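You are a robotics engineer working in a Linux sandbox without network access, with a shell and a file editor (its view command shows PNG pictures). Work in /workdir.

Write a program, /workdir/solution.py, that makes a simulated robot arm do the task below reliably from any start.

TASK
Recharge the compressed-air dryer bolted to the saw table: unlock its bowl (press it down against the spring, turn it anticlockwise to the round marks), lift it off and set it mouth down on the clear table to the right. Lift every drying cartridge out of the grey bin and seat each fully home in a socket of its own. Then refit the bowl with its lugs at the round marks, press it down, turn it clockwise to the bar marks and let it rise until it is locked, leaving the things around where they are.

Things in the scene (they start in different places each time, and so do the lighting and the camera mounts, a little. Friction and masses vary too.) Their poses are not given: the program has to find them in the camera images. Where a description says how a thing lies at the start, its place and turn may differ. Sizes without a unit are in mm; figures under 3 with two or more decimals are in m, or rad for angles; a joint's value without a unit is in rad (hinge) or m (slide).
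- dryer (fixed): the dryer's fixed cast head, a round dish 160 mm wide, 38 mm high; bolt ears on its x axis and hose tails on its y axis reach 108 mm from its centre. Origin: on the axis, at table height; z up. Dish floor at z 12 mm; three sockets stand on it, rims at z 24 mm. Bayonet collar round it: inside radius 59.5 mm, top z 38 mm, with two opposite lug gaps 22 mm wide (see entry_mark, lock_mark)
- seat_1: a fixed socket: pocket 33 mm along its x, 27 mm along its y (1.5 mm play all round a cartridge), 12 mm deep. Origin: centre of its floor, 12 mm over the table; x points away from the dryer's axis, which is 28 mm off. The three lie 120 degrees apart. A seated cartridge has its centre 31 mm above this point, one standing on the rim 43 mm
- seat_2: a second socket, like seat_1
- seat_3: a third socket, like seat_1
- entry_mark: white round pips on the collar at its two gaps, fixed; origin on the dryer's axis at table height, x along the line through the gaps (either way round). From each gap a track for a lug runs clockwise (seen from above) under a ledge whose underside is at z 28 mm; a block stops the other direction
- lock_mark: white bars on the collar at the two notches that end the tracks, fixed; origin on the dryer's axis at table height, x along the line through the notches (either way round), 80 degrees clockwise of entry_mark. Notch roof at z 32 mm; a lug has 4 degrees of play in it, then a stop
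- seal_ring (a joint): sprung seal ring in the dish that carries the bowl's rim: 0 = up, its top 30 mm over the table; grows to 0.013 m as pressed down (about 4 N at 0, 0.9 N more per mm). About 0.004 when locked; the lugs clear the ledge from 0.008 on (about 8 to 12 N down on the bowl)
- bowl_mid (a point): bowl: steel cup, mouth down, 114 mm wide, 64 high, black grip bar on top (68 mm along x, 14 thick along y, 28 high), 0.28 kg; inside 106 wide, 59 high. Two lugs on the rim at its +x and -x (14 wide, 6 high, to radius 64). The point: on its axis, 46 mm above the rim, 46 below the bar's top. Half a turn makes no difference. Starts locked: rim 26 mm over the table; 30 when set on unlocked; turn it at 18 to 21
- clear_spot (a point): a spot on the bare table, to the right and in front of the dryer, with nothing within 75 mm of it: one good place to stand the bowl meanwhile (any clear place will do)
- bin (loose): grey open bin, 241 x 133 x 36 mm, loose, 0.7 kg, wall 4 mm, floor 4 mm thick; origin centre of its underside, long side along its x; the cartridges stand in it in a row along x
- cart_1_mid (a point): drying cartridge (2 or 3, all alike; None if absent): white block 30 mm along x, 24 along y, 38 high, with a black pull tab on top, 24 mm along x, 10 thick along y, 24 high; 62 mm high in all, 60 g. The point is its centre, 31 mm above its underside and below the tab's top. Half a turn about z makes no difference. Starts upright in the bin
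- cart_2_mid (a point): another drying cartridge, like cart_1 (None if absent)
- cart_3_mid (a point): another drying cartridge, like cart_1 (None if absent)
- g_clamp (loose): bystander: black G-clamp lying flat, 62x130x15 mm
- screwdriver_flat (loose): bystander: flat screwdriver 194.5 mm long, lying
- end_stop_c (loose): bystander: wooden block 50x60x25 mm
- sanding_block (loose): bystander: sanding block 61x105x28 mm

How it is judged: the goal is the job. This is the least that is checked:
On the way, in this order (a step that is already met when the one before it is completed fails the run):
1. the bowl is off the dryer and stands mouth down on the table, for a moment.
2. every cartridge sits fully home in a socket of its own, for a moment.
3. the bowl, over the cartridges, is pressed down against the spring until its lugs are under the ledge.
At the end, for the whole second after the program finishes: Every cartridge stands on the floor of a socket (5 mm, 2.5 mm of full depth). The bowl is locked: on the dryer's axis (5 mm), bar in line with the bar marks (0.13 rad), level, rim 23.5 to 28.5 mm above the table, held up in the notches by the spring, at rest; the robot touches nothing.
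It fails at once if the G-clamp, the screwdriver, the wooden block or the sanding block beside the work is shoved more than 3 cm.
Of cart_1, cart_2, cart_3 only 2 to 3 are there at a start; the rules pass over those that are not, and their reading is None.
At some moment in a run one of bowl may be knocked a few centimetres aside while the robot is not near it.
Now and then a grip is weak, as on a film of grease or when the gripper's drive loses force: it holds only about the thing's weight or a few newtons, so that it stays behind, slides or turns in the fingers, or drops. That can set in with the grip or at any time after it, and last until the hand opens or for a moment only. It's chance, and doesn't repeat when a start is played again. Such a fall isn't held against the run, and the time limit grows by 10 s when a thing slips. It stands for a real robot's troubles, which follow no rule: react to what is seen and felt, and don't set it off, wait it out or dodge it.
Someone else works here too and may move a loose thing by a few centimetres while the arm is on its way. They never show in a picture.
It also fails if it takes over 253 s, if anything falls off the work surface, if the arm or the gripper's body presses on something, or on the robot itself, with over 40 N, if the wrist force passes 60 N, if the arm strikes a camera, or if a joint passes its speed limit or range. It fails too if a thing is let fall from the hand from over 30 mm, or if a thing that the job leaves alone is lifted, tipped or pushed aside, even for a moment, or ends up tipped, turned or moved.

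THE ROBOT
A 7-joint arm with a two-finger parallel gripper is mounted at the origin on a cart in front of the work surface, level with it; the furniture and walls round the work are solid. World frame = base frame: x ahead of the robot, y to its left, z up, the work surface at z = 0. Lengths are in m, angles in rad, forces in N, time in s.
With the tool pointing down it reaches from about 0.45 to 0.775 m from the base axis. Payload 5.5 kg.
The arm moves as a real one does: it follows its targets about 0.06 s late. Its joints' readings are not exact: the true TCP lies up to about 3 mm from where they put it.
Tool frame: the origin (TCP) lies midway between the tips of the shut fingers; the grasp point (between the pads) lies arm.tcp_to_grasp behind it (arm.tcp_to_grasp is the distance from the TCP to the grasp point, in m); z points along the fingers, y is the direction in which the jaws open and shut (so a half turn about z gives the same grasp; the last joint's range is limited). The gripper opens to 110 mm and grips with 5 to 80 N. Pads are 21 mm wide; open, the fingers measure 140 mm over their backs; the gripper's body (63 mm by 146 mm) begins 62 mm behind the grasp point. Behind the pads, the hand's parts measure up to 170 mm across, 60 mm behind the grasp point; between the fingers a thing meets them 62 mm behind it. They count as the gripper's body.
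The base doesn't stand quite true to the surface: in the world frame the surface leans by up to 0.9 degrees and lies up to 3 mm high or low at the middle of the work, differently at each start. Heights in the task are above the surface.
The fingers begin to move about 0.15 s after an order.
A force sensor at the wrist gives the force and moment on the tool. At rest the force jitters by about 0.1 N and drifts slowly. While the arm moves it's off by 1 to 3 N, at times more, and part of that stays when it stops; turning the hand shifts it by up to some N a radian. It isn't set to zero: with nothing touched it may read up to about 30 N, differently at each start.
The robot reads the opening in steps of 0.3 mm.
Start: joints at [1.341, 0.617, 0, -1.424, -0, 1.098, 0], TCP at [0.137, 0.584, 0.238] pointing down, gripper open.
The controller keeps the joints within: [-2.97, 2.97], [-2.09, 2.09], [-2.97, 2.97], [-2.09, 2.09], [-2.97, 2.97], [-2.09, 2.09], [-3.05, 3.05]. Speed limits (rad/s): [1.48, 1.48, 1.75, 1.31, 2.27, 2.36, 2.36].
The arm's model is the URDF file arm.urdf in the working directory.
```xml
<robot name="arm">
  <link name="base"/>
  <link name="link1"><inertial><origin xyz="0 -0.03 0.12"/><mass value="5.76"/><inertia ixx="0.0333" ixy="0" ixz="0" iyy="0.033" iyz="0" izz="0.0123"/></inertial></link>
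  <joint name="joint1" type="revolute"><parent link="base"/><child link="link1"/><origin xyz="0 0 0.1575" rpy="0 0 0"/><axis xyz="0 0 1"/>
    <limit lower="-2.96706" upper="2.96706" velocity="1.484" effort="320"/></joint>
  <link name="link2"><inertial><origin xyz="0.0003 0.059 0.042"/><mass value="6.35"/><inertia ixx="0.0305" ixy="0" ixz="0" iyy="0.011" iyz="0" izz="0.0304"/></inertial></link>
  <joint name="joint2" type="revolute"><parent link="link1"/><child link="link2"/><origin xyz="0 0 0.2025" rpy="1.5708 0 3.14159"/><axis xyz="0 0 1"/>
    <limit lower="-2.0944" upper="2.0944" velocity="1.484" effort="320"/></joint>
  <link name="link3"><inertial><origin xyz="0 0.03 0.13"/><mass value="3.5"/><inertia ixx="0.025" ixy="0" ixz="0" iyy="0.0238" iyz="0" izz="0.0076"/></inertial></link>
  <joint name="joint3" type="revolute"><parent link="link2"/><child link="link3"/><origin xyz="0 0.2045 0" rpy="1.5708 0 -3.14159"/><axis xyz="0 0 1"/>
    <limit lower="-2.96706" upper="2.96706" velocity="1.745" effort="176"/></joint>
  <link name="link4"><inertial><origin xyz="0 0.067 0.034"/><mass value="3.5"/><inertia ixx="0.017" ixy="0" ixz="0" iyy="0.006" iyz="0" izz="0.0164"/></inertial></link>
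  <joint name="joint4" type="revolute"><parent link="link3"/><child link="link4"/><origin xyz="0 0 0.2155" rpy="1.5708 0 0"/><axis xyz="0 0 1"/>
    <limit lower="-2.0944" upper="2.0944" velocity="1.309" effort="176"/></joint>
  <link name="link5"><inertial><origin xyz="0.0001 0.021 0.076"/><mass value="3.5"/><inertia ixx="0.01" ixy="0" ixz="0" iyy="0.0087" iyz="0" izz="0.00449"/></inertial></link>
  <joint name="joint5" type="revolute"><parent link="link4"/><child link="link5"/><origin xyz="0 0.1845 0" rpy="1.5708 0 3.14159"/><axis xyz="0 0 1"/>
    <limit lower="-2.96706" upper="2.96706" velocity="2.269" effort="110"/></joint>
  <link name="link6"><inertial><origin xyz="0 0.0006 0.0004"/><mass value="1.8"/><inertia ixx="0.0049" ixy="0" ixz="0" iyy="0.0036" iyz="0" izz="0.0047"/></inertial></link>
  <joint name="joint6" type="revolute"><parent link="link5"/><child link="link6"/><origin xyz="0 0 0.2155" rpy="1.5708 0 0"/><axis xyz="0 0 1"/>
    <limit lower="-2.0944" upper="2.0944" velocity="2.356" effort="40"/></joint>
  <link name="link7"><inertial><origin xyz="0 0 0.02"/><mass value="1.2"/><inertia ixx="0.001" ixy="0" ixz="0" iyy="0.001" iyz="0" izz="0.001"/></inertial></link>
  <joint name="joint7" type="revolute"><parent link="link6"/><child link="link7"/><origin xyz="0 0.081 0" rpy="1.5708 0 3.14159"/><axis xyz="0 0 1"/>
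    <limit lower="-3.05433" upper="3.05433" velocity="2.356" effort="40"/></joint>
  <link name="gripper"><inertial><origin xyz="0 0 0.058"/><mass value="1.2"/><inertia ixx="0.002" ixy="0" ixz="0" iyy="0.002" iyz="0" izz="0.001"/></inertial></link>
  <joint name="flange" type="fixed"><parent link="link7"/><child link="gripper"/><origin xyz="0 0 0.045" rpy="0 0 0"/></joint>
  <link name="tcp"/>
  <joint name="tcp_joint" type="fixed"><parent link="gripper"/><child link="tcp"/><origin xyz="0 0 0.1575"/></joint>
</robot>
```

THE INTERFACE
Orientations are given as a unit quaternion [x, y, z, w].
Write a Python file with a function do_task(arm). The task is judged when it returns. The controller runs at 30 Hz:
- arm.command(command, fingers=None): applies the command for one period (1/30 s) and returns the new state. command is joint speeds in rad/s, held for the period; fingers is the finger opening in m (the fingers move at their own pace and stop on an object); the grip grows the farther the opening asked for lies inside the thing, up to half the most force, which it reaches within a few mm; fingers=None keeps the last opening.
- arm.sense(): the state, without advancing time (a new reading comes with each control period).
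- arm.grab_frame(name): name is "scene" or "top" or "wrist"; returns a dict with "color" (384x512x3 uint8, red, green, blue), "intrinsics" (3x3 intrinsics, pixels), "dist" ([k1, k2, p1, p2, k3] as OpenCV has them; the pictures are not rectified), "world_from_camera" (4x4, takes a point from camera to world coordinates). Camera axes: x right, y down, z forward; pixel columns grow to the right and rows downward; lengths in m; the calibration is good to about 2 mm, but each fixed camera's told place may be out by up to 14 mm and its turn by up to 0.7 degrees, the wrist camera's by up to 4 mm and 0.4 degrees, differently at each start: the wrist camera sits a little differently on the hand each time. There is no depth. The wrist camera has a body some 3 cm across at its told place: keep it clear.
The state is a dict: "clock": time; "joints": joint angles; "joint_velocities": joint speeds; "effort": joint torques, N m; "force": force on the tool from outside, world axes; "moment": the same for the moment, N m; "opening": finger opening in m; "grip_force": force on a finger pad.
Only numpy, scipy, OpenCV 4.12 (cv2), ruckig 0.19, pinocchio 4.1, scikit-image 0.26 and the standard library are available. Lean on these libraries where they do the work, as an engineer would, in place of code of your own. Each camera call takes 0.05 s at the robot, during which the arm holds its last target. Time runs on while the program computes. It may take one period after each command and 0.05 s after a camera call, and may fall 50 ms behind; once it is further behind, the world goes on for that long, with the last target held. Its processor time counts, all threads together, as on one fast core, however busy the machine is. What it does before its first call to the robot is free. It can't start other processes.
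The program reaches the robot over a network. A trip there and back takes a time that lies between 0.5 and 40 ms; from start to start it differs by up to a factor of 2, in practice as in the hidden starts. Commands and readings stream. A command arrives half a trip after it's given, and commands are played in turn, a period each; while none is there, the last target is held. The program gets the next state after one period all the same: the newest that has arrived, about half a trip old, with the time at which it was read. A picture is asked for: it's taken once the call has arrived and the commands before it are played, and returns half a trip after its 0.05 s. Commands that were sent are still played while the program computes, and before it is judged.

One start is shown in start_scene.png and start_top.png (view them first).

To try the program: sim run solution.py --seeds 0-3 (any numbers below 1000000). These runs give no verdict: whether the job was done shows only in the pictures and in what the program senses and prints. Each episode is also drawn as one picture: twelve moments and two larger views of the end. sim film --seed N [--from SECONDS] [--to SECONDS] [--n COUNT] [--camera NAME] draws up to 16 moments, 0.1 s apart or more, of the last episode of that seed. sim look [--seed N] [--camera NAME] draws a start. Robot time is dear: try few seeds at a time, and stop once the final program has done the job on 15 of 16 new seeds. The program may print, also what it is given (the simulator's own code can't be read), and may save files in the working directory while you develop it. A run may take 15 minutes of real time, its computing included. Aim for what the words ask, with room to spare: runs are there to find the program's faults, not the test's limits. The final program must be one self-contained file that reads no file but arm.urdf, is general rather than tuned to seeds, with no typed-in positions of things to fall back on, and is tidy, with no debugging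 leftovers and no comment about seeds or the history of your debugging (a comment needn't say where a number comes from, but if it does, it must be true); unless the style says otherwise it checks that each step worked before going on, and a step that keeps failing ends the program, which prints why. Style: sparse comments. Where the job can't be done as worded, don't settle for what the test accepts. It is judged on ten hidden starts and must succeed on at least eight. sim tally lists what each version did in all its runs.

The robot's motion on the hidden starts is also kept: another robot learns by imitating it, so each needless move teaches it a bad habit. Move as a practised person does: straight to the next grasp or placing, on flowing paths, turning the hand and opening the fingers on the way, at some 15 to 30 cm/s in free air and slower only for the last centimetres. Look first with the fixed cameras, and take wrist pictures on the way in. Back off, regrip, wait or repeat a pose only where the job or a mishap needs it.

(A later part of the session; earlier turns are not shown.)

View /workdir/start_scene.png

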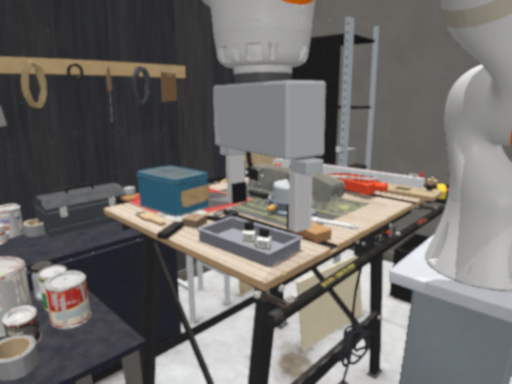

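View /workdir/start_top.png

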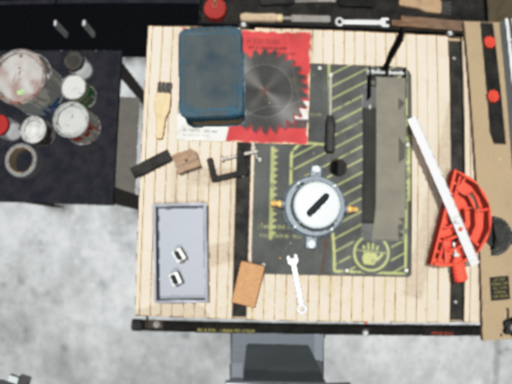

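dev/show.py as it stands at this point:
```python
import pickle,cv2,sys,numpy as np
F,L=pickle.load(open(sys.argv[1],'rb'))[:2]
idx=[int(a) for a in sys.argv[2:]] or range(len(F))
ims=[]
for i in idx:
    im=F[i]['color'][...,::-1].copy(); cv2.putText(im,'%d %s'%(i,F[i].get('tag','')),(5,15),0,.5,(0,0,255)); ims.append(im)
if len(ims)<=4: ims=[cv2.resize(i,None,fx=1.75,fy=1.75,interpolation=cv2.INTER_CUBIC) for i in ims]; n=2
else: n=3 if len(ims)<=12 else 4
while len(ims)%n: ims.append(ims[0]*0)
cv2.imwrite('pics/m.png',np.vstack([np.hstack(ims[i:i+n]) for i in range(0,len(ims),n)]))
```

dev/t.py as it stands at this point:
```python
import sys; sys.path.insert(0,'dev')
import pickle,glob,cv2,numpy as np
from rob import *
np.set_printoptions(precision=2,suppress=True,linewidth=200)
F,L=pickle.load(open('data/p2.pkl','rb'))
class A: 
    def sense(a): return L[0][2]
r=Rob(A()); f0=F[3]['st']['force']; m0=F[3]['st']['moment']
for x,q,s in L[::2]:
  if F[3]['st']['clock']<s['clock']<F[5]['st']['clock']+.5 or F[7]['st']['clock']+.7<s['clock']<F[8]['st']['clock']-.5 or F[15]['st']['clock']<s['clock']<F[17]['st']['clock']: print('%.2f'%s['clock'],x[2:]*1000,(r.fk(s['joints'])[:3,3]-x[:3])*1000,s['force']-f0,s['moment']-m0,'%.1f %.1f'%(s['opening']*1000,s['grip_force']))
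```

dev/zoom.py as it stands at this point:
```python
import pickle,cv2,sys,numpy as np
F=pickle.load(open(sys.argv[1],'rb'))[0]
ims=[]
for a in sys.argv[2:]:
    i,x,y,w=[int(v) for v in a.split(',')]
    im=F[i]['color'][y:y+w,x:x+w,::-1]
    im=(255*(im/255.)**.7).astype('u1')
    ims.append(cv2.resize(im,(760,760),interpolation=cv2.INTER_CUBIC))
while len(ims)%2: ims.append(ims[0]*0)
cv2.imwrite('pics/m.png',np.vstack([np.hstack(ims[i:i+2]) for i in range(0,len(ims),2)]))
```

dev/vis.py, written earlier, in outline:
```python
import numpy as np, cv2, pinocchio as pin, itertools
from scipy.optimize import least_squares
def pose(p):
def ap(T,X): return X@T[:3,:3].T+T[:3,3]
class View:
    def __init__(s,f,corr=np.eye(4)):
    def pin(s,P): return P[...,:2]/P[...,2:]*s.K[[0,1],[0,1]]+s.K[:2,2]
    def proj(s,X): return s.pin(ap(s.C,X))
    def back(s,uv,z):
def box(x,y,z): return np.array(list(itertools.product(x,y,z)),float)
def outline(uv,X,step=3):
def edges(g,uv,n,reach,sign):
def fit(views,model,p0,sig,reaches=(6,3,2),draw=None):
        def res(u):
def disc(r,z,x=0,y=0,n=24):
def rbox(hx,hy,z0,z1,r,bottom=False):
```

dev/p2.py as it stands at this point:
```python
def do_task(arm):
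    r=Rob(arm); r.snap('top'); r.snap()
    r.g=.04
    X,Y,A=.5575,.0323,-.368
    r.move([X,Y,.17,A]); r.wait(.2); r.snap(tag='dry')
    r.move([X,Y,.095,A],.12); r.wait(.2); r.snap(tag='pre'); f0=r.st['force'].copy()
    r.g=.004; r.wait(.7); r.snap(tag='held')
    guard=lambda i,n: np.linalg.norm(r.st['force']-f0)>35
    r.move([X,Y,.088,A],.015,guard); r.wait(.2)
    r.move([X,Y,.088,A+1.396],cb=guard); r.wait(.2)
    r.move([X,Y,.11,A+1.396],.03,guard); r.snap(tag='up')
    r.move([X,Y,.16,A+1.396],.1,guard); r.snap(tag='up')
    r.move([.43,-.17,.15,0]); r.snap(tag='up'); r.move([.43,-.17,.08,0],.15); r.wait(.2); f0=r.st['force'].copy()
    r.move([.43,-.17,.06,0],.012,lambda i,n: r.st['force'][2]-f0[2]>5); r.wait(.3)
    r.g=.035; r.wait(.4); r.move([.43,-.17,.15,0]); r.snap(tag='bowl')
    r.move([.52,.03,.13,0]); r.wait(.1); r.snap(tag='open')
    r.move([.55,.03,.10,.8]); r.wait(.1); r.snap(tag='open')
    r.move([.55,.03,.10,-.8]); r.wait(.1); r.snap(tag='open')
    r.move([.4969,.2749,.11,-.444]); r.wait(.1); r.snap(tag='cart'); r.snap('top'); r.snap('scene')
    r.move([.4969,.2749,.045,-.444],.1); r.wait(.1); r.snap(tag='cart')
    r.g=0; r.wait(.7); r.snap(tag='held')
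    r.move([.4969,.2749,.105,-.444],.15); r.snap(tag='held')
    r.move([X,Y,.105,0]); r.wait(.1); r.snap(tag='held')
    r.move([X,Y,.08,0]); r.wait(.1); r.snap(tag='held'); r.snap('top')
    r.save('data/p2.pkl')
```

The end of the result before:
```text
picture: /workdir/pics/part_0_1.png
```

```bash
cd /workdir; python3 - <<'E'
s=open('dev/p2.py').read()
s=s.replace("""    r.move([.43,-.17,.06,0],.012,lambda i,n: r.st['force'][2]-f0[2]>5); r.wait(.3)
""","""    r.move([.43,-.17,.074,0],.03)
    while r.st['force'][2]-f0[2]<3 and r.x[2]>.06: r.step(r.x-[0,0,.005*DT,0])
    r.wait(.3); r.save('data/p2.pkl')
""")
s=s.replace("""    r.save('data/p2.pkl')
""","""    r.save('data/p2.pkl')
""")
open('dev/p2.py','w').write(s)
E
cat dev/rob.py dev/p2.py > dev/_p.py; sim run dev/_p.py --seeds 1; python3 dev/show.py data/p2.pkl 3 4 5 6 7 8 9 10 11 12 13 14 16 17 18 19; python3 dev/t.py
```

View /workdir/pics/m.png

```text
seed 1: ran (30.33 s, 0.24 s of it while the program computed)
  peaks (forces smoothed over 0.04 s; joint_speed as a share of its limit): {'wrist_N': 14.39, 'joint_speed': 0.61}
seed 1 drawn, picture: /workdir/pics/film_5_1.png
1 run
6.17 [  95. -368.] [ 0. -0. -0.] [ 0.02 -0.28 -0.34] [-0.01 -0.   -0.  ] 40.1 0.0
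6.23 [  95. -368.] [0.   0.   0.01] [ 0.31  0.02 -0.52] [-0.01 -0.01 -0.  ] 40.1 0.0
6.30 [  95. -368.] [ 0. -0.  0.] [ 0.23 -0.14 -0.32] [-0.01 -0.    0.  ] 35.1 0.0
6.37 [  95. -368.] [ 0.01 -0.    0.  ] [ 0.01 -0.29 -0.38] [-0.01 -0.01  0.01] 15.2 0.0
6.43 [  95. -368.] [0.02 0.03 0.01] [0.47 0.92 0.22] [-0.03  0.01 -0.08] 14.0 39.9
6.50 [  95. -368.] [0.01 0.03 0.01] [0.18 0.57 0.06] [-0.02  0.   -0.09] 14.0 39.9
6.57 [  95. -368.] [0.01 0.03 0.01] [0.3  0.71 0.02] [-0.02  0.02 -0.08] 14.0 39.9
6.63 [  95. -368.] [0.01 0.03 0.01] [ 0.21  0.73 -0.02] [-0.03  0.02 -0.09] 14.0 39.9
6.70 [  95. -368.] [0.01 0.03 0.01] [ 0.18  0.57 -0.02] [-0.02  0.02 -0.08] 14.0 39.9
6.77 [  95. -368.] [0.01 0.03 0.02] [0.21 0.54 0.19] [-0.03  0.03 -0.08] 14.0 39.9
6.91 [  94.99 -368.  ] [0.01 0.03 0.02] [0.1  0.51 0.24] [-0.03  0.03 -0.08] 14.0 39.9
6.97 [  94.86 -368.  ] [0.01 0.04 0.15] [-0.35  0.51  1.2 ] [-0.03  0.06 -0.09] 14.0 39.9
7.04 [  94.43 -368.  ] [0.06 0.03 0.49] [-0.59  0.52  4.86] [-0.06  0.22 -0.07] 14.0 39.9
7.11 [  93.68 -368.  ] [0.07 0.04 0.86] [-1.04  0.89  5.49] [-0.06  0.29 -0.08] 14.0 39.9
7.17 [  92.67 -368.  ] [0.07 0.03 1.14] [-1.3   0.68  5.68] [-0.05  0.33 -0.08] 14.0 39.9
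7.24 [  91.5 -368. ] [0.06 0.03 1.31] [-1.35  0.34  6.3 ] [-0.06  0.38 -0.07] 14.0 39.9
7.31 [  90.33 -368.  ] [0.07 0.03 1.34] [-1.79  0.5   8.02] [-0.06  0.43 -0.07] 14.0 39.9
7.38 [  89.32 -368.  ] [0.06 0.03 1.21] [-2.03  0.48  8.76] [-0.06  0.49 -0.08] 14.0 39.9
7.44 [  88.57 -368.  ] [0.05 0.03 0.96] [-2.35  0.51  9.62] [-0.07  0.53 -0.08] 14.0 39.9
7.51 [  88.14 -368.  ] [0.06 0.03 0.66] [-2.51  0.35 10.2 ] [-0.07  0.57 -0.07] 14.0 39.9
7.58 [  88.01 -368.  ] [0.05 0.04 0.38] [-2.39  0.48 10.43] [-0.08  0.59 -0.08] 14.0 39.9
7.64 [  88. -368.] [0.06 0.04 0.25] [-2.53  0.45 10.59] [-0.08  0.61 -0.08] 14.0 39.9
7.71 [  88. -368.] [0.06 0.04 0.25] [-2.39  0.73 10.67] [-0.09  0.63 -0.08] 14.0 39.9
7.78 [  88. -368.] [0.07 0.04 0.26] [-2.42  0.68 10.57] [-0.08  0.63 -0.08] 14.0 39.9
7.84 [  88.   -367.91] [0.07 0.04 0.26] [-2.57  0.69 10.62] [-0.08  0.64 -0.08] 14.0 39.9
7.91 [  88.  -365.8] [0.06 0.04 0.26] [-2.32  0.5  10.54] [-0.08  0.63 -0.09] 14.0 39.9
7.97 [  88.  -358.4] [0.06 0.04 0.26] [-2.22  0.67 10.73] [-0.04  0.63 -0.23] 14.0 40.0
8.04 [  88.  -343.2] [0.08 0.04 0.27] [-2.54  0.66 10.62] [ 0.01  0.54 -0.52] 14.0 40.0
8.11 [  88.   -318.45] [0.18 0.01 0.29] [-0.64  0.42 10.72] [-0.08  0.29 -0.5 ] 14.0 40.0
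8.18 [  88.   -283.12] [ 0.26 -0.    0.31] [ 0.13  0.35 10.78] [-0.1   0.16 -0.5 ] 14.0 40.0
8.24 [  88.   -236.79] [ 0.31 -0.01  0.34] [-0.04  0.48 10.13] [-0.09  0.1  -0.49] 14.0 40.0
8.31 [  88.   -179.61] [ 0.32 -0.01  0.34] [-0.02  0.42 10.84] [-0.07  0.08 -0.48] 14.0 40.0
8.38 [  88.   -112.22] [ 0.33 -0.01  0.34] [ 0.41 -0.12 11.43] [-0.05  0.07 -0.47] 14.0 40.0
8.44 [ 88.   -35.68] [ 0.33 -0.01  0.34] [0.43 0.07 9.99] [-0.03  0.06 -0.47] 14.0 40.0
8.51 [88.  48.6] [ 0.33 -0.    0.34] [ 0.96 -0.32 10.35] [ 0.01  0.06 -0.46] 14.0 40.0
8.57 [ 88.   138.93] [ 0.33 -0.    0.34] [ 1.36 -0.24  9.88] [ 0.04  0.08 -0.46] 14.0 40.0
8.64 [ 88.   233.41] [0.32 0.   0.34] [ 0.5  -0.39 10.43] [ 0.07  0.1  -0.45] 14.0 40.0
8.71 [ 88. 330.] [ 0.31 -0.    0.34] [ 1.18 -0.96 10.05] [ 0.06  0.11 -0.45] 14.0 40.0
8.78 [ 88.   426.59] [ 0.31 -0.    0.34] [ 1.43 -0.75 10.19] [ 0.07  0.14 -0.45] 14.0 40.0
8.84 [ 88.   521.07] [ 0.29 -0.02  0.33] [ 1.71 -1.69 10.75] [ 0.09  0.16 -0.44] 14.0 40.0
8.91 [ 88.  611.4] [ 0.3  -0.01  0.34] [ 0.66 -1.34  9.43] [ 0.13  0.18 -0.43] 14.0 40.0
8.97 [ 88.   695.68] [ 0.29 -0.01  0.33] [ 1.24 -1.15 10.  ] [ 0.17  0.19 -0.44] 14.0 40.0
9.04 [ 88.   772.22] [ 0.29 -0.01  0.33] [ 2.36 -1.18  9.87] [ 0.19  0.21 -0.43] 14.0 40.0
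9.11 [ 88.   839.61] [ 0.29 -0.    0.33] [ 1.95 -1.48 10.51] [ 0.2   0.23 -0.42] 14.0 40.0
9.18 [ 88.   896.79] [ 0.28 -0.    0.33] [ 2.7  -0.73 10.48] [ 0.21  0.25 -0.42] 14.0 40.0
9.24 [ 88.   943.12] [ 0.28 -0.    0.33] [ 2.68 -0.45 10.62] [ 0.21  0.27 -0.42] 14.0 40.0
9.31 [ 88.   978.45] [0.3  0.02 0.33] [ 2.88  0.2  10.22] [ 0.32  0.2  -0.45] 14.0 40.0
9.38 [  88.  1003.2] [0.3  0.04 0.34] [ 2.4  -1.05 10.42] [ 0.31  0.2  -0.44] 14.0 40.0
9.44 [  88.  1018.4] [0.31 0.04 0.34] [ 2.61 -0.35 10.59] [ 0.3   0.19 -0.45] 14.0 40.0
9.51 [  88.  1025.8] [0.31 0.03 0.34] [ 2.88 -0.45 10.36] [ 0.3   0.19 -0.45] 14.0 40.0
9.57 [  88.   1027.91] [0.31 0.03 0.34] [ 3.02 -0.08 10.78] [ 0.29  0.18 -0.45] 14.0 40.0
9.64 [  88. 1028.] [0.31 0.03 0.34] [ 3.07 -0.29 10.49] [ 0.29  0.19 -0.46] 14.0 40.0
9.71 [  88. 1028.] [0.31 0.03 0.34] [ 2.99 -0.14 10.49] [ 0.29  0.19 -0.47] 14.0 40.0
9.78 [  88. 1028.] [0.31 0.03 0.34] [ 2.9  -0.06 10.65] [ 0.29  0.2  -0.47] 14.0 40.0
9.84 [  88. 1028.] [0.32 0.04 0.34] [ 2.95 -0.1  10.67] [ 0.29  0.2  -0.48] 14.0 40.0
9.91 [  88.12 1028.  ] [0.3  0.03 0.23] [ 2.95 -0.32 10.54] [ 0.29  0.19 -0.47] 14.0 40.0
9.97 [  88.51 1028.  ] [ 0.3   0.03 -0.04] [ 3.   -0.05 10.16] [ 0.29  0.18 -0.47] 14.0 40.0
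10.04 [  89.27 1028.  ] [ 0.3   0.04 -0.41] [ 3.48 -0.49  9.9 ] [ 0.29  0.14 -0.47] 14.0 40.0
10.11 [  90.45 1028.  ] [ 0.29  0.03 -0.83] [ 3.16 -0.13  9.55] [ 0.31  0.09 -0.48] 14.0 40.0
10.18 [  92.01 1028.  ] [ 0.28  0.05 -1.25] [3.72 0.03 8.25] [ 0.32  0.04 -0.37] 14.0 40.0
10.24 [  93.93 1028.  ] [ 0.27  0.04 -1.61] [ 3.82 -0.23  6.89] [ 0.33  0.01 -0.29] 14.0 40.0
10.31 [  96.09 1028.  ] [ 0.24  0.05 -1.91] [ 4.24 -0.27  4.73] [ 0.35 -0.05 -0.23] 14.0 40.0
10.38 [  98.41 1028.  ] [ 0.22  0.06 -2.1 ] [4.13 0.41 3.06] [ 0.47 -0.08 -0.17] 14.0 39.9
10.44 [ 100.76 1028.  ] [ 0.18  0.08 -2.19] [4.03 0.18 1.73] [ 0.45 -0.17 -0.12] 14.0 39.9
10.51 [ 103.02 1028.  ] [-0.01  0.03 -2.24] [ 3.07 -0.96 -3.38] [0.1  0.01 0.01] 14.0 39.9
10.57 [ 105.07 1028.  ] [-0.08 -0.01 -2.1 ] [ 2.44 -0.68 -3.55] [ 0.11 -0.01  0.01] 14.0 39.9
10.64 [ 106.82 1028.  ] [-0.07 -0.01 -1.81] [ 2.68 -1.18 -3.48] [ 0.11 -0.01  0.01] 14.0 39.9
10.71 [ 108.19 1028.  ] [-0.07 -0.   -1.44] [ 2.68 -0.96 -3.03] [ 0.11 -0.01  0.02] 14.0 39.9
10.78 [ 109.16 1028.  ] [-0.06 -0.   -1.04] [ 2.44 -0.75 -3.26] [ 0.11 -0.01  0.01] 14.0 39.9
10.84 [ 109.73 1028.  ] [-0.06 -0.01 -0.64] [ 2.6  -0.74 -3.08] [ 0.12 -0.01  0.01] 14.0 39.9
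10.91 [ 109.96 1028.  ] [-0.06 -0.01 -0.32] [ 3.03 -0.71 -3.18] [ 0.12 -0.01  0.01] 14.0 39.9
10.97 [ 110. 1028.] [-0.07 -0.01 -0.12] [ 2.92 -0.82 -2.94] [ 0.12 -0.01  0.02] 14.0 39.9
11.11 [ 110.25 1028.  ] [-0.09 -0.01 -0.33] [ 2.95 -0.57 -3.37] [ 0.11 -0.01  0.01] 14.0 39.9
11.18 [ 111.77 1028.  ] [-0.12 -0.   -1.54] [ 2.76 -0.87 -3.99] [ 0.12 -0.    0.02] 14.0 39.9
11.24 [ 115.18 1028.  ] [-0.18 -0.01 -3.41] [ 2.45 -0.51 -4.54] [0.11 0.   0.01] 14.0 39.9
11.31 [ 120.49 1028.  ] [-0.21 -0.01 -5.34] [ 2.33 -0.28 -4.3 ] [ 0.11 -0.    0.02] 14.0 39.9
11.38 [ 127.33 1028.  ] [-0.21 -0.01 -6.86] [ 3.13 -0.48 -3.82] [ 0.12 -0.01  0.01] 14.0 39.9
11.44 [ 135. 1028.] [-0.18 -0.01 -7.7 ] [ 2.32 -1.75 -4.27] [ 0.12 -0.    0.01] 14.0 39.9
11.51 [ 142.67 1028.  ] [-0.13 -0.01 -7.7 ] [ 2.96 -1.43 -4.07] [ 0.12 -0.01  0.01] 14.0 39.9
14.25 [80.  0.] [-0.24  0.1  -0.09] [ 0.85 -0.39 -3.68] [ 0.01 -0.02  0.03] 14.0 39.9
14.32 [80.  0.] [-0.14  0.06 -0.17] [ 0.6  -0.49 -3.26] [ 0.01 -0.02  0.04] 14.0 39.9
14.38 [80.  0.] [-0.09  0.04 -0.1 ] [ 0.63 -0.53 -3.2 ] [ 0.01 -0.02  0.04] 14.0 39.9
14.45 [79.97  0.  ] [-0.08  0.03 -0.04] [ 0.35 -0.43 -3.08] [ 0.02 -0.02  0.03] 14.0 39.9
14.52 [79.38  0.  ] [-0.06  0.02  0.49] [ 0.56 -0.22 -2.97] [ 0.02 -0.01  0.03] 14.0 39.9
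14.58 [77.92  0.  ] [-0.03  0.01  1.34] [ 0.44 -0.11 -2.94] [ 0.02 -0.02  0.03] 14.0 39.9
14.65 [76.08  0.  ] [-0.03  0.    1.77] [ 0.79 -0.67 -2.77] [ 0.02 -0.02  0.04] 14.0 39.9
14.72 [74.62  0.  ] [-0.06  0.02  1.42] [ 0.7  -0.55 -3.22] [ 0.02 -0.02  0.04] 14.0 39.9
14.78 [74.03  0.  ] [-0.1   0.04  0.56] [ 0.86 -0.72 -3.58] [ 0.02 -0.02  0.04] 14.0 39.9
14.85 [73.83  0.  ] [-0.12  0.05  0.14] [ 0.55 -0.29 -3.27] [ 0.02 -0.01  0.03] 14.0 39.9
14.92 [73.5  0. ] [-0.09  0.03  0.24] [ 0.64 -0.14 -3.17] [ 0.02 -0.02  0.03] 14.0 39.9
14.98 [73.17  0.  ] [-0.07  0.03  0.27] [ 0.76 -0.25 -3.03] [ 0.02 -0.01  0.04] 14.0 39.9
15.05 [72.83  0.  ] [-0.07  0.02  0.27] [ 0.41 -0.2  -3.21] [ 0.02 -0.01  0.04] 14.0 39.9
15.12 [72.5  0. ] [-0.07  0.03  0.27] [ 0.3  -0.52 -3.15] [ 0.01 -0.01  0.04] 14.0 39.9
15.18 [72.17  0.  ] [-0.07  0.03  0.27] [ 0.6  -0.69 -3.3 ] [ 0.02 -0.02  0.04] 14.0 39.9
15.25 [71.83  0.  ] [-0.08  0.02  0.26] [ 0.64 -0.43 -3.46] [ 0.01 -0.02  0.04] 14.0 39.9
15.32 [71.5  0. ] [-0.08  0.03  0.27] [ 0.79 -0.26 -3.59] [ 0.02 -0.02  0.04] 14.0 39.9
15.38 [71.17  0.  ] [-0.07  0.02  0.27] [ 0.95 -0.8  -3.23] [ 0.02 -0.01  0.03] 14.0 39.9
15.45 [70.83  0.  ] [-0.07  0.03  0.26] [ 0.71 -0.84 -3.25] [ 0.02 -0.02  0.04] 14.0 39.9
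15.52 [70.5  0. ] [-0.02  0.03  0.3 ] [1.24 0.99 3.89] [0.14 0.01 0.  ] 14.0 39.9
15.58 [70.5  0. ] [0.07 0.05 0.18] [-1.85  1.59 15.88] [ 0.29  0.63 -0.01] 14.0 40.0
15.65 [70.5  0. ] [0.08 0.05 0.2 ] [-1.33  1.87 13.26] [ 0.29  0.57 -0.01] 14.0 39.9
15.72 [70.5  0. ] [0.07 0.05 0.2 ] [-1.09  1.91 12.82] [ 0.28  0.56 -0.01] 14.0 39.9
15.78 [70.5  0. ] [0.07 0.05 0.2 ] [-1.57  1.8  12.67] [ 0.28  0.55 -0.01] 14.0 39.9
15.85 [70.5  0. ] [0.07 0.05 0.2 ] [-1.2   2.   13.07] [ 0.27  0.56 -0.01] 14.0 39.9
15.92 [70.5  0. ] [0.07 0.05 0.2 ] [-1.25  2.1  12.97] [ 0.28  0.55 -0.01] 14.0 39.9
15.98 [70.5  0. ] [0.07 0.05 0.2 ] [-1.36  1.96 12.88] [ 0.27  0.56 -0.01] 14.0 39.9
16.05 [70.5  0. ] [ 0.04 -0.    0.06] [ 0.71 -0.61 -0.39] [ 0.02 -0.03  0.04] 26.4 0.0
16.12 [70.5  0. ] [0.01 0.   0.01] [ 0.56 -0.64 -0.49] [ 0.01 -0.02  0.04] 33.0 0.0
16.18 [70.5  0. ] [ 0.01 -0.01  0.  ] [ 0.73 -0.54 -0.34] [ 0.02 -0.03  0.04] 34.5 0.0
16.25 [70.71  0.  ] [ 0.   -0.01 -0.21] [ 0.64 -0.8  -0.43] [ 0.02 -0.02  0.04] 34.8 0.0
24.94 [  45. -444.] [ 0.  0. -0.] [ 0.31  0.28 -0.22] [-0.01  0.   -0.02] 35.1 0.0
25.01 [  45. -444.] [ 0.  0. -0.] [ 0.58  0.14 -0.15] [-0.01  0.   -0.02] 35.1 0.0
25.07 [  45. -444.] [0. 0. 0.] [ 0.42  0.3  -0.05] [-0.01  0.01 -0.01] 35.1 0.0
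25.14 [  45. -444.] [0. 0. 0.] [ 0.34  0.23 -0.1 ] [ 0.    0.   -0.02] 20.8 0.0
25.21 [  45. -444.] [-0.   -0.01 -0.01] [ 0.23  0.26 -0.16] [ 0.   -0.   -0.01] 10.0 40.0
25.27 [  45. -444.] [-0. -0. -0.] [ 0.2   0.17 -0.05] [-0.01 -0.   -0.01] 10.0 40.0
25.34 [  45. -444.] [ 0. -0. -0.] [ 0.3   0.36 -0.31] [-0.01  0.   -0.02] 10.0 40.0
25.41 [  45. -444.] [-0.  0. -0.] [ 0.27  0.3  -0.49] [-0.    0.01 -0.02] 10.0 40.0
25.48 [  45. -444.] [-0. -0. -0.] [ 0.36  0.54 -0.23] [-0.01  0.01 -0.02] 10.0 40.0
25.54 [  45. -444.] [ 0. -0. -0.] [ 0.23  0.15 -0.29] [-0.01  0.   -0.01] 10.0 40.0
25.61 [  45. -444.] [-0.   -0.01 -0.  ] [ 0.2   0.46 -0.05] [-0.01  0.01 -0.01] 10.0 40.0
25.74 [  45.59 -444.  ] [-0.02 -0.01 -0.58] [ 0.2   0.2  -0.86] [-0.01  0.   -0.01] 10.0 40.0
25.81 [  48.98 -444.  ] [-0.09 -0.05 -3.23] [-0.09  0.59 -2.1 ] [-0.    0.   -0.01] 10.0 40.0
25.88 [  56.08 -444.  ] [-0.2  -0.1  -6.95] [ 0.82  0.75 -2.76] [-0.01  0.01 -0.02] 10.0 40.0
25.94 [  66.26 -444.  ] [ -0.23  -0.12 -10.1 ] [ 0.54 -0.06 -2.29] [-0.    0.01 -0.01] 10.0 40.0
26.01 [  77.96 -444.  ] [ -0.17  -0.09 -11.64] [ 0.05  0.26 -1.56] [-0.01  0.01 -0.01] 10.0 40.0
26.07 [  89.13 -444.  ] [ -0.07  -0.04 -11.15] [ 1.51  0.07 -0.58] [-0.01 -0.   -0.01] 10.0 40.0
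26.14 [  97.93 -444.  ] [ 0.04  0.02 -8.77] [ 0.26 -0.74 -0.41] [-0.01 -0.   -0.01] 10.0 40.0
26.21 [ 103.16 -444.  ] [ 0.15  0.08 -5.2 ] [1.36 0.65 0.44] [-0.01  0.   -0.02] 10.0 40.0
26.27 [ 104.92 -444.  ] [ 0.2   0.1  -1.68] [ 0.97 -0.2   0.77] [-0.02 -0.01 -0.01] 10.0 40.0
```

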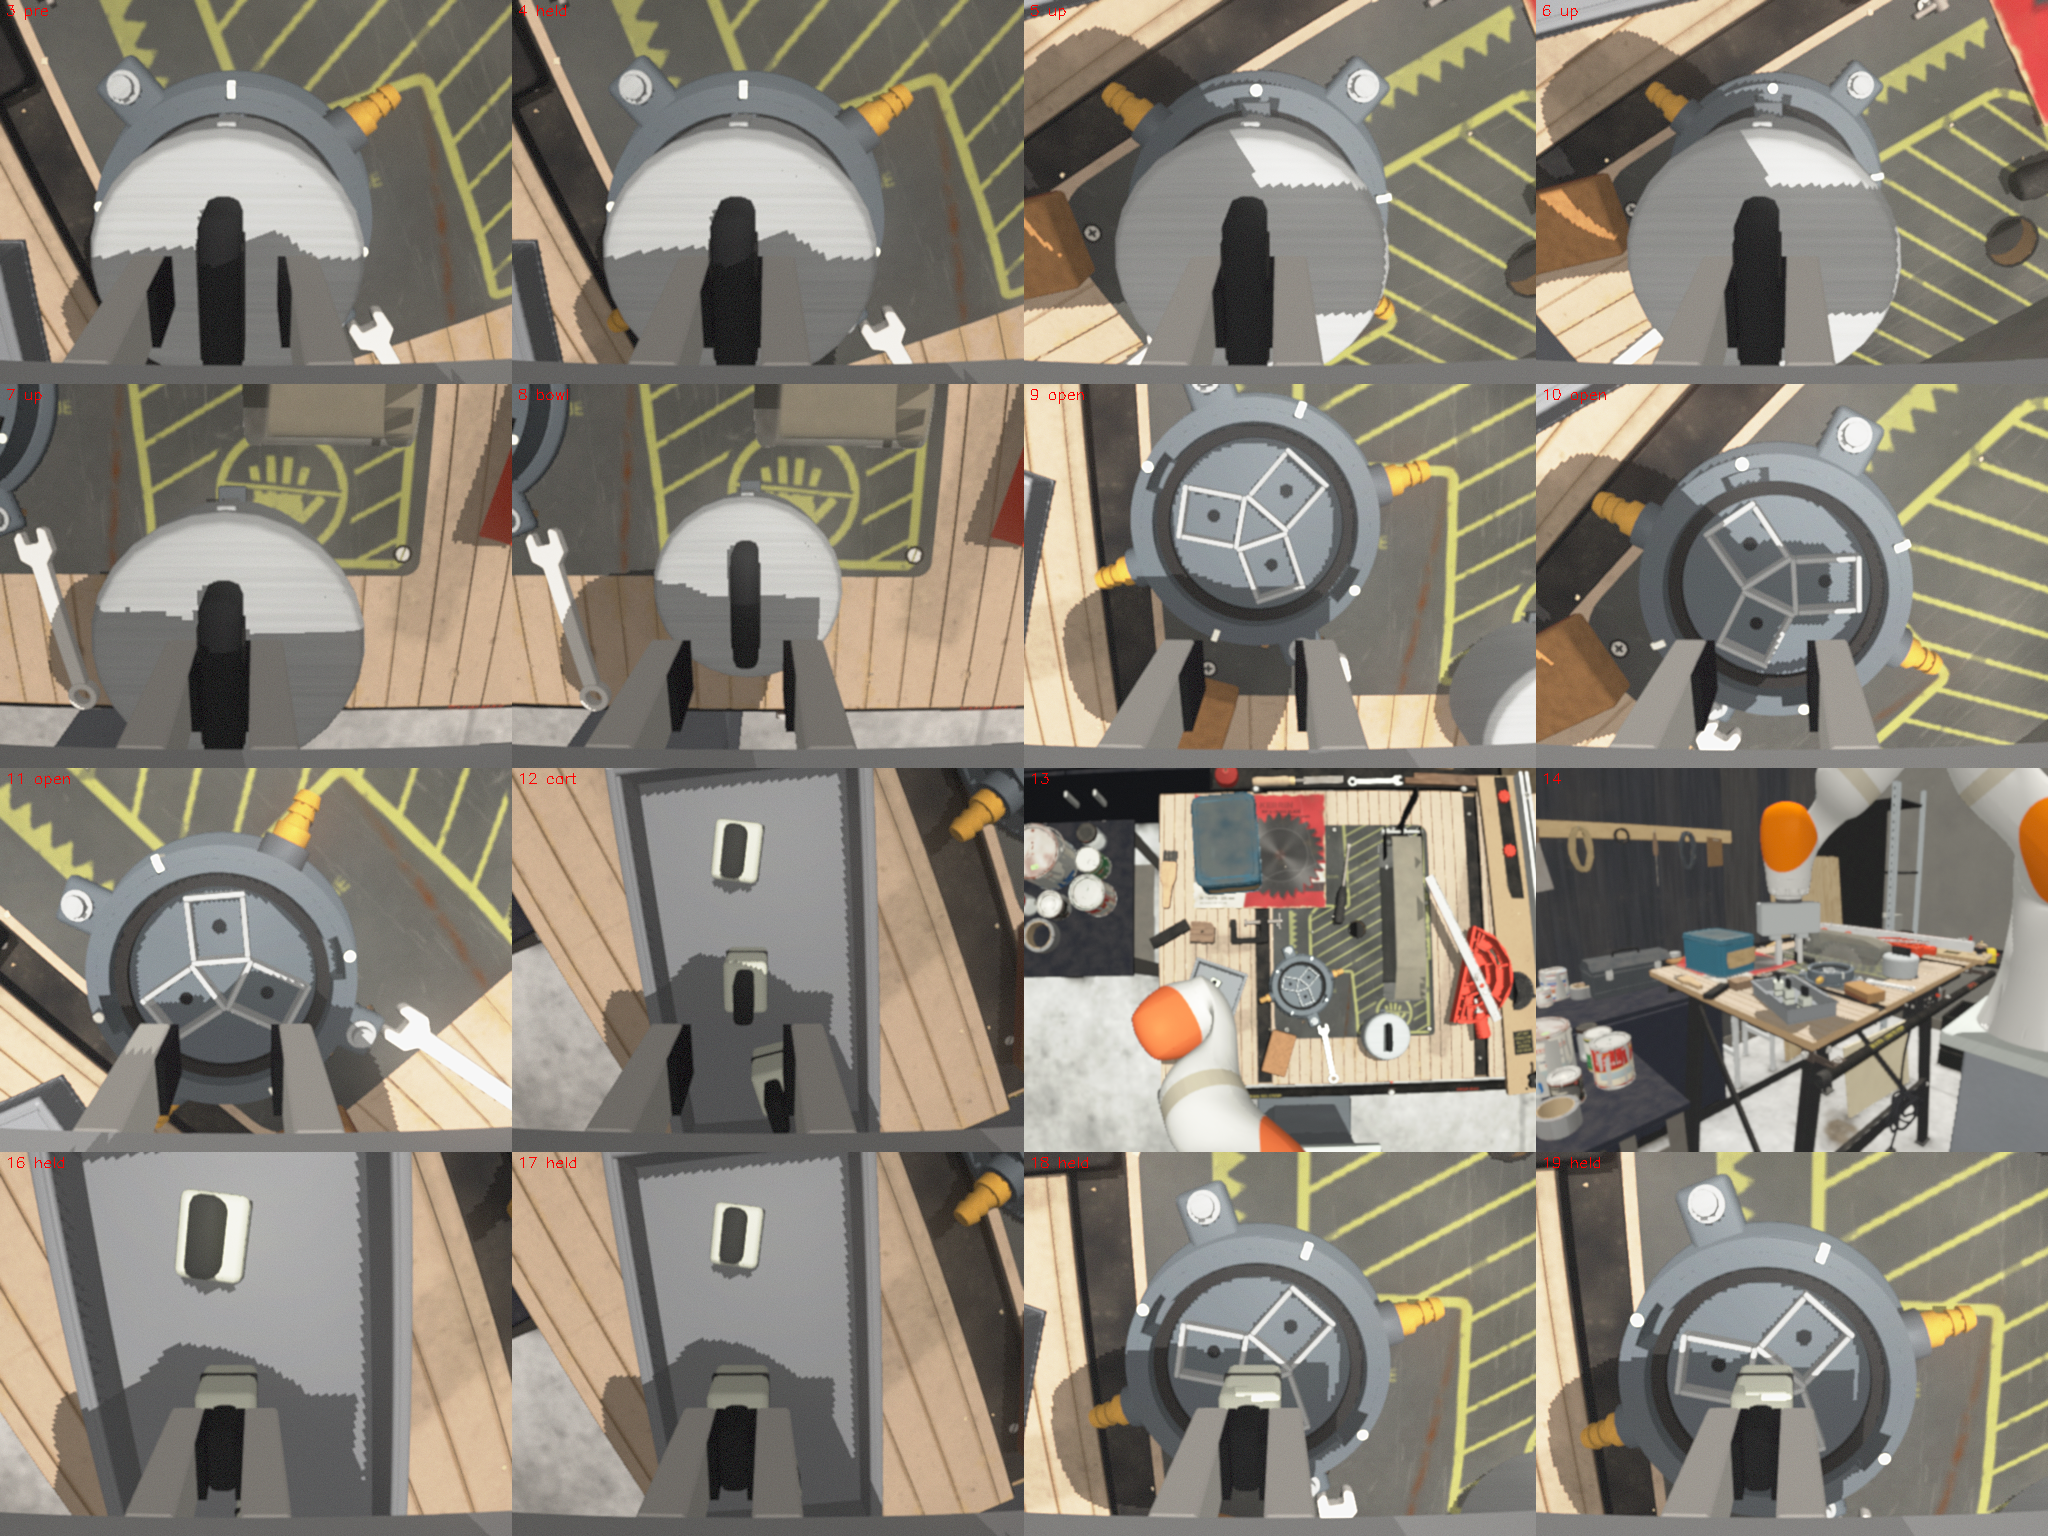

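```bash
cd /workdir; python3 dev/zoom.py data/p2.pkl 19,130,170,190 16,130,170,190 11,120,100,220 7,70,80,300; cp pics/m.png pics/m2.png
export OMP_NUM_THREADS=1; cat > dev/t.py <<'E'
import sys; sys.path.insert(0,'dev')
import pickle,glob
from vis import *
np.set_printoptions(precision=2,suppress=True,linewidth=200)
F,L=pickle.load(open('data/p2.pkl','rb'))
M=np.array([[-0.000634, 0.959501, 0.281705, -0.073602], [-1.0, -0.000677, 5.6e-05, -0.008741], [0.000244, -0.281705, 0.959501, -0.136788], [0.0, 0.0, 0.0, 1.0]]);Mi=np.linalg.inv(M)
ids=[9,10,11,18,2]
V=[View(F[i]) for i in ids]
names='x y z yaw r p | cx cy cz cyaw cr cp | pipR pipr pipz barR0 barR1 barw boltR boltr boltz | ph ix iy ox oy hole holez entry lock'.replace('| ','').split()
p0=[.5574,.0323,0.0006,.332,0,0, .00014,.00247,.00025,-.0027,-.0016,.001, .0692,.003,.0385,.066,.074,.002,.0933,.009,.012, 0,.0165,.0135,.019,.016,.0045,.012,.698,-.698]
sg=[.01,.01,.005,.05,.01,.01, .003,.003,.0001,.0001,.005,.005, .003,.001,.002,.003,.003,.001,.003,.002,.005, .02,.001,.001,.002,.002,.002,.002,.02,.02]
def model(p):
    o=[]
    for k,v in enumerate(V):
        C=Mi@pose(p[6:12])@M@v.C@pose(p[:6])
        def vis(P,n,v=v,k=k): return v.pin(P)[:,1]<(200 if k>=3 else 250)
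        for h in (0,np.pi):
            o.append((k,ap(C@rz(h+p[28]),disc(p[13],p[14],p[12])),-1,vis))
            o.append((k,ap(C@rz(h+p[29]),box(p[15:17],[-p[17],p[17]],[p[14]])),-1,vis))
            o.append((k,ap(C@rz(h),disc(p[19],p[20],p[18])),-1,vis))
        for j in range(3*(k<4)):
            S=C@rz(np.pi+p[21]+j*2*np.pi/3)@pose([.028,0,0,0])
            o.append((k,ap(S,box([-p[22],p[22]],[-p[23],p[23]],[.024])),1,vis))
            o.append((k,ap(S,box([-p[24],p[24]],[-p[25],p[25]],[.024])),-1,vis))
            o.append((k,ap(S,disc(p[26],p[27])),1,vis))
    return o
d={}
p,res=fit(V,model,p0,sg,(3,2,2),d)
for n,a in zip(names,p): print(n,'%.2f'%(a*1000),end='; ')
print(np.median(abs(res)),len(res))
cv2.imwrite('pics/m.png',np.vstack([np.hstack([d[k][0:850,300:1200] for k in kk]) for kk in ((0,1),(2,3))]))
E
time python3 dev/t.py
```

View /workdir/pics/m.png

View /workdir/pics/m2.png

```text
x 556.88; y 32.39; z 0.56; yaw 325.01; r 3.57; p 6.66; cx 0.14; cy 2.51; cz 0.25; cyaw -2.62; cr -0.60; cp -1.75; pipR 68.97; pipr 3.28; pipz 39.77; barR0 65.62; barR1 74.21; barw 2.25; boltR 92.78; boltr 9.11; boltz 12.99; ph -0.13; ix 16.67; iy 13.72; ox 19.32; oy 16.28; hole 4.11; holez 13.40; entry 697.90; lock -696.80; 0.14428913799510987 1846

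real	0m5.448s
user	0m3.859s
sys	0m1.529s
```

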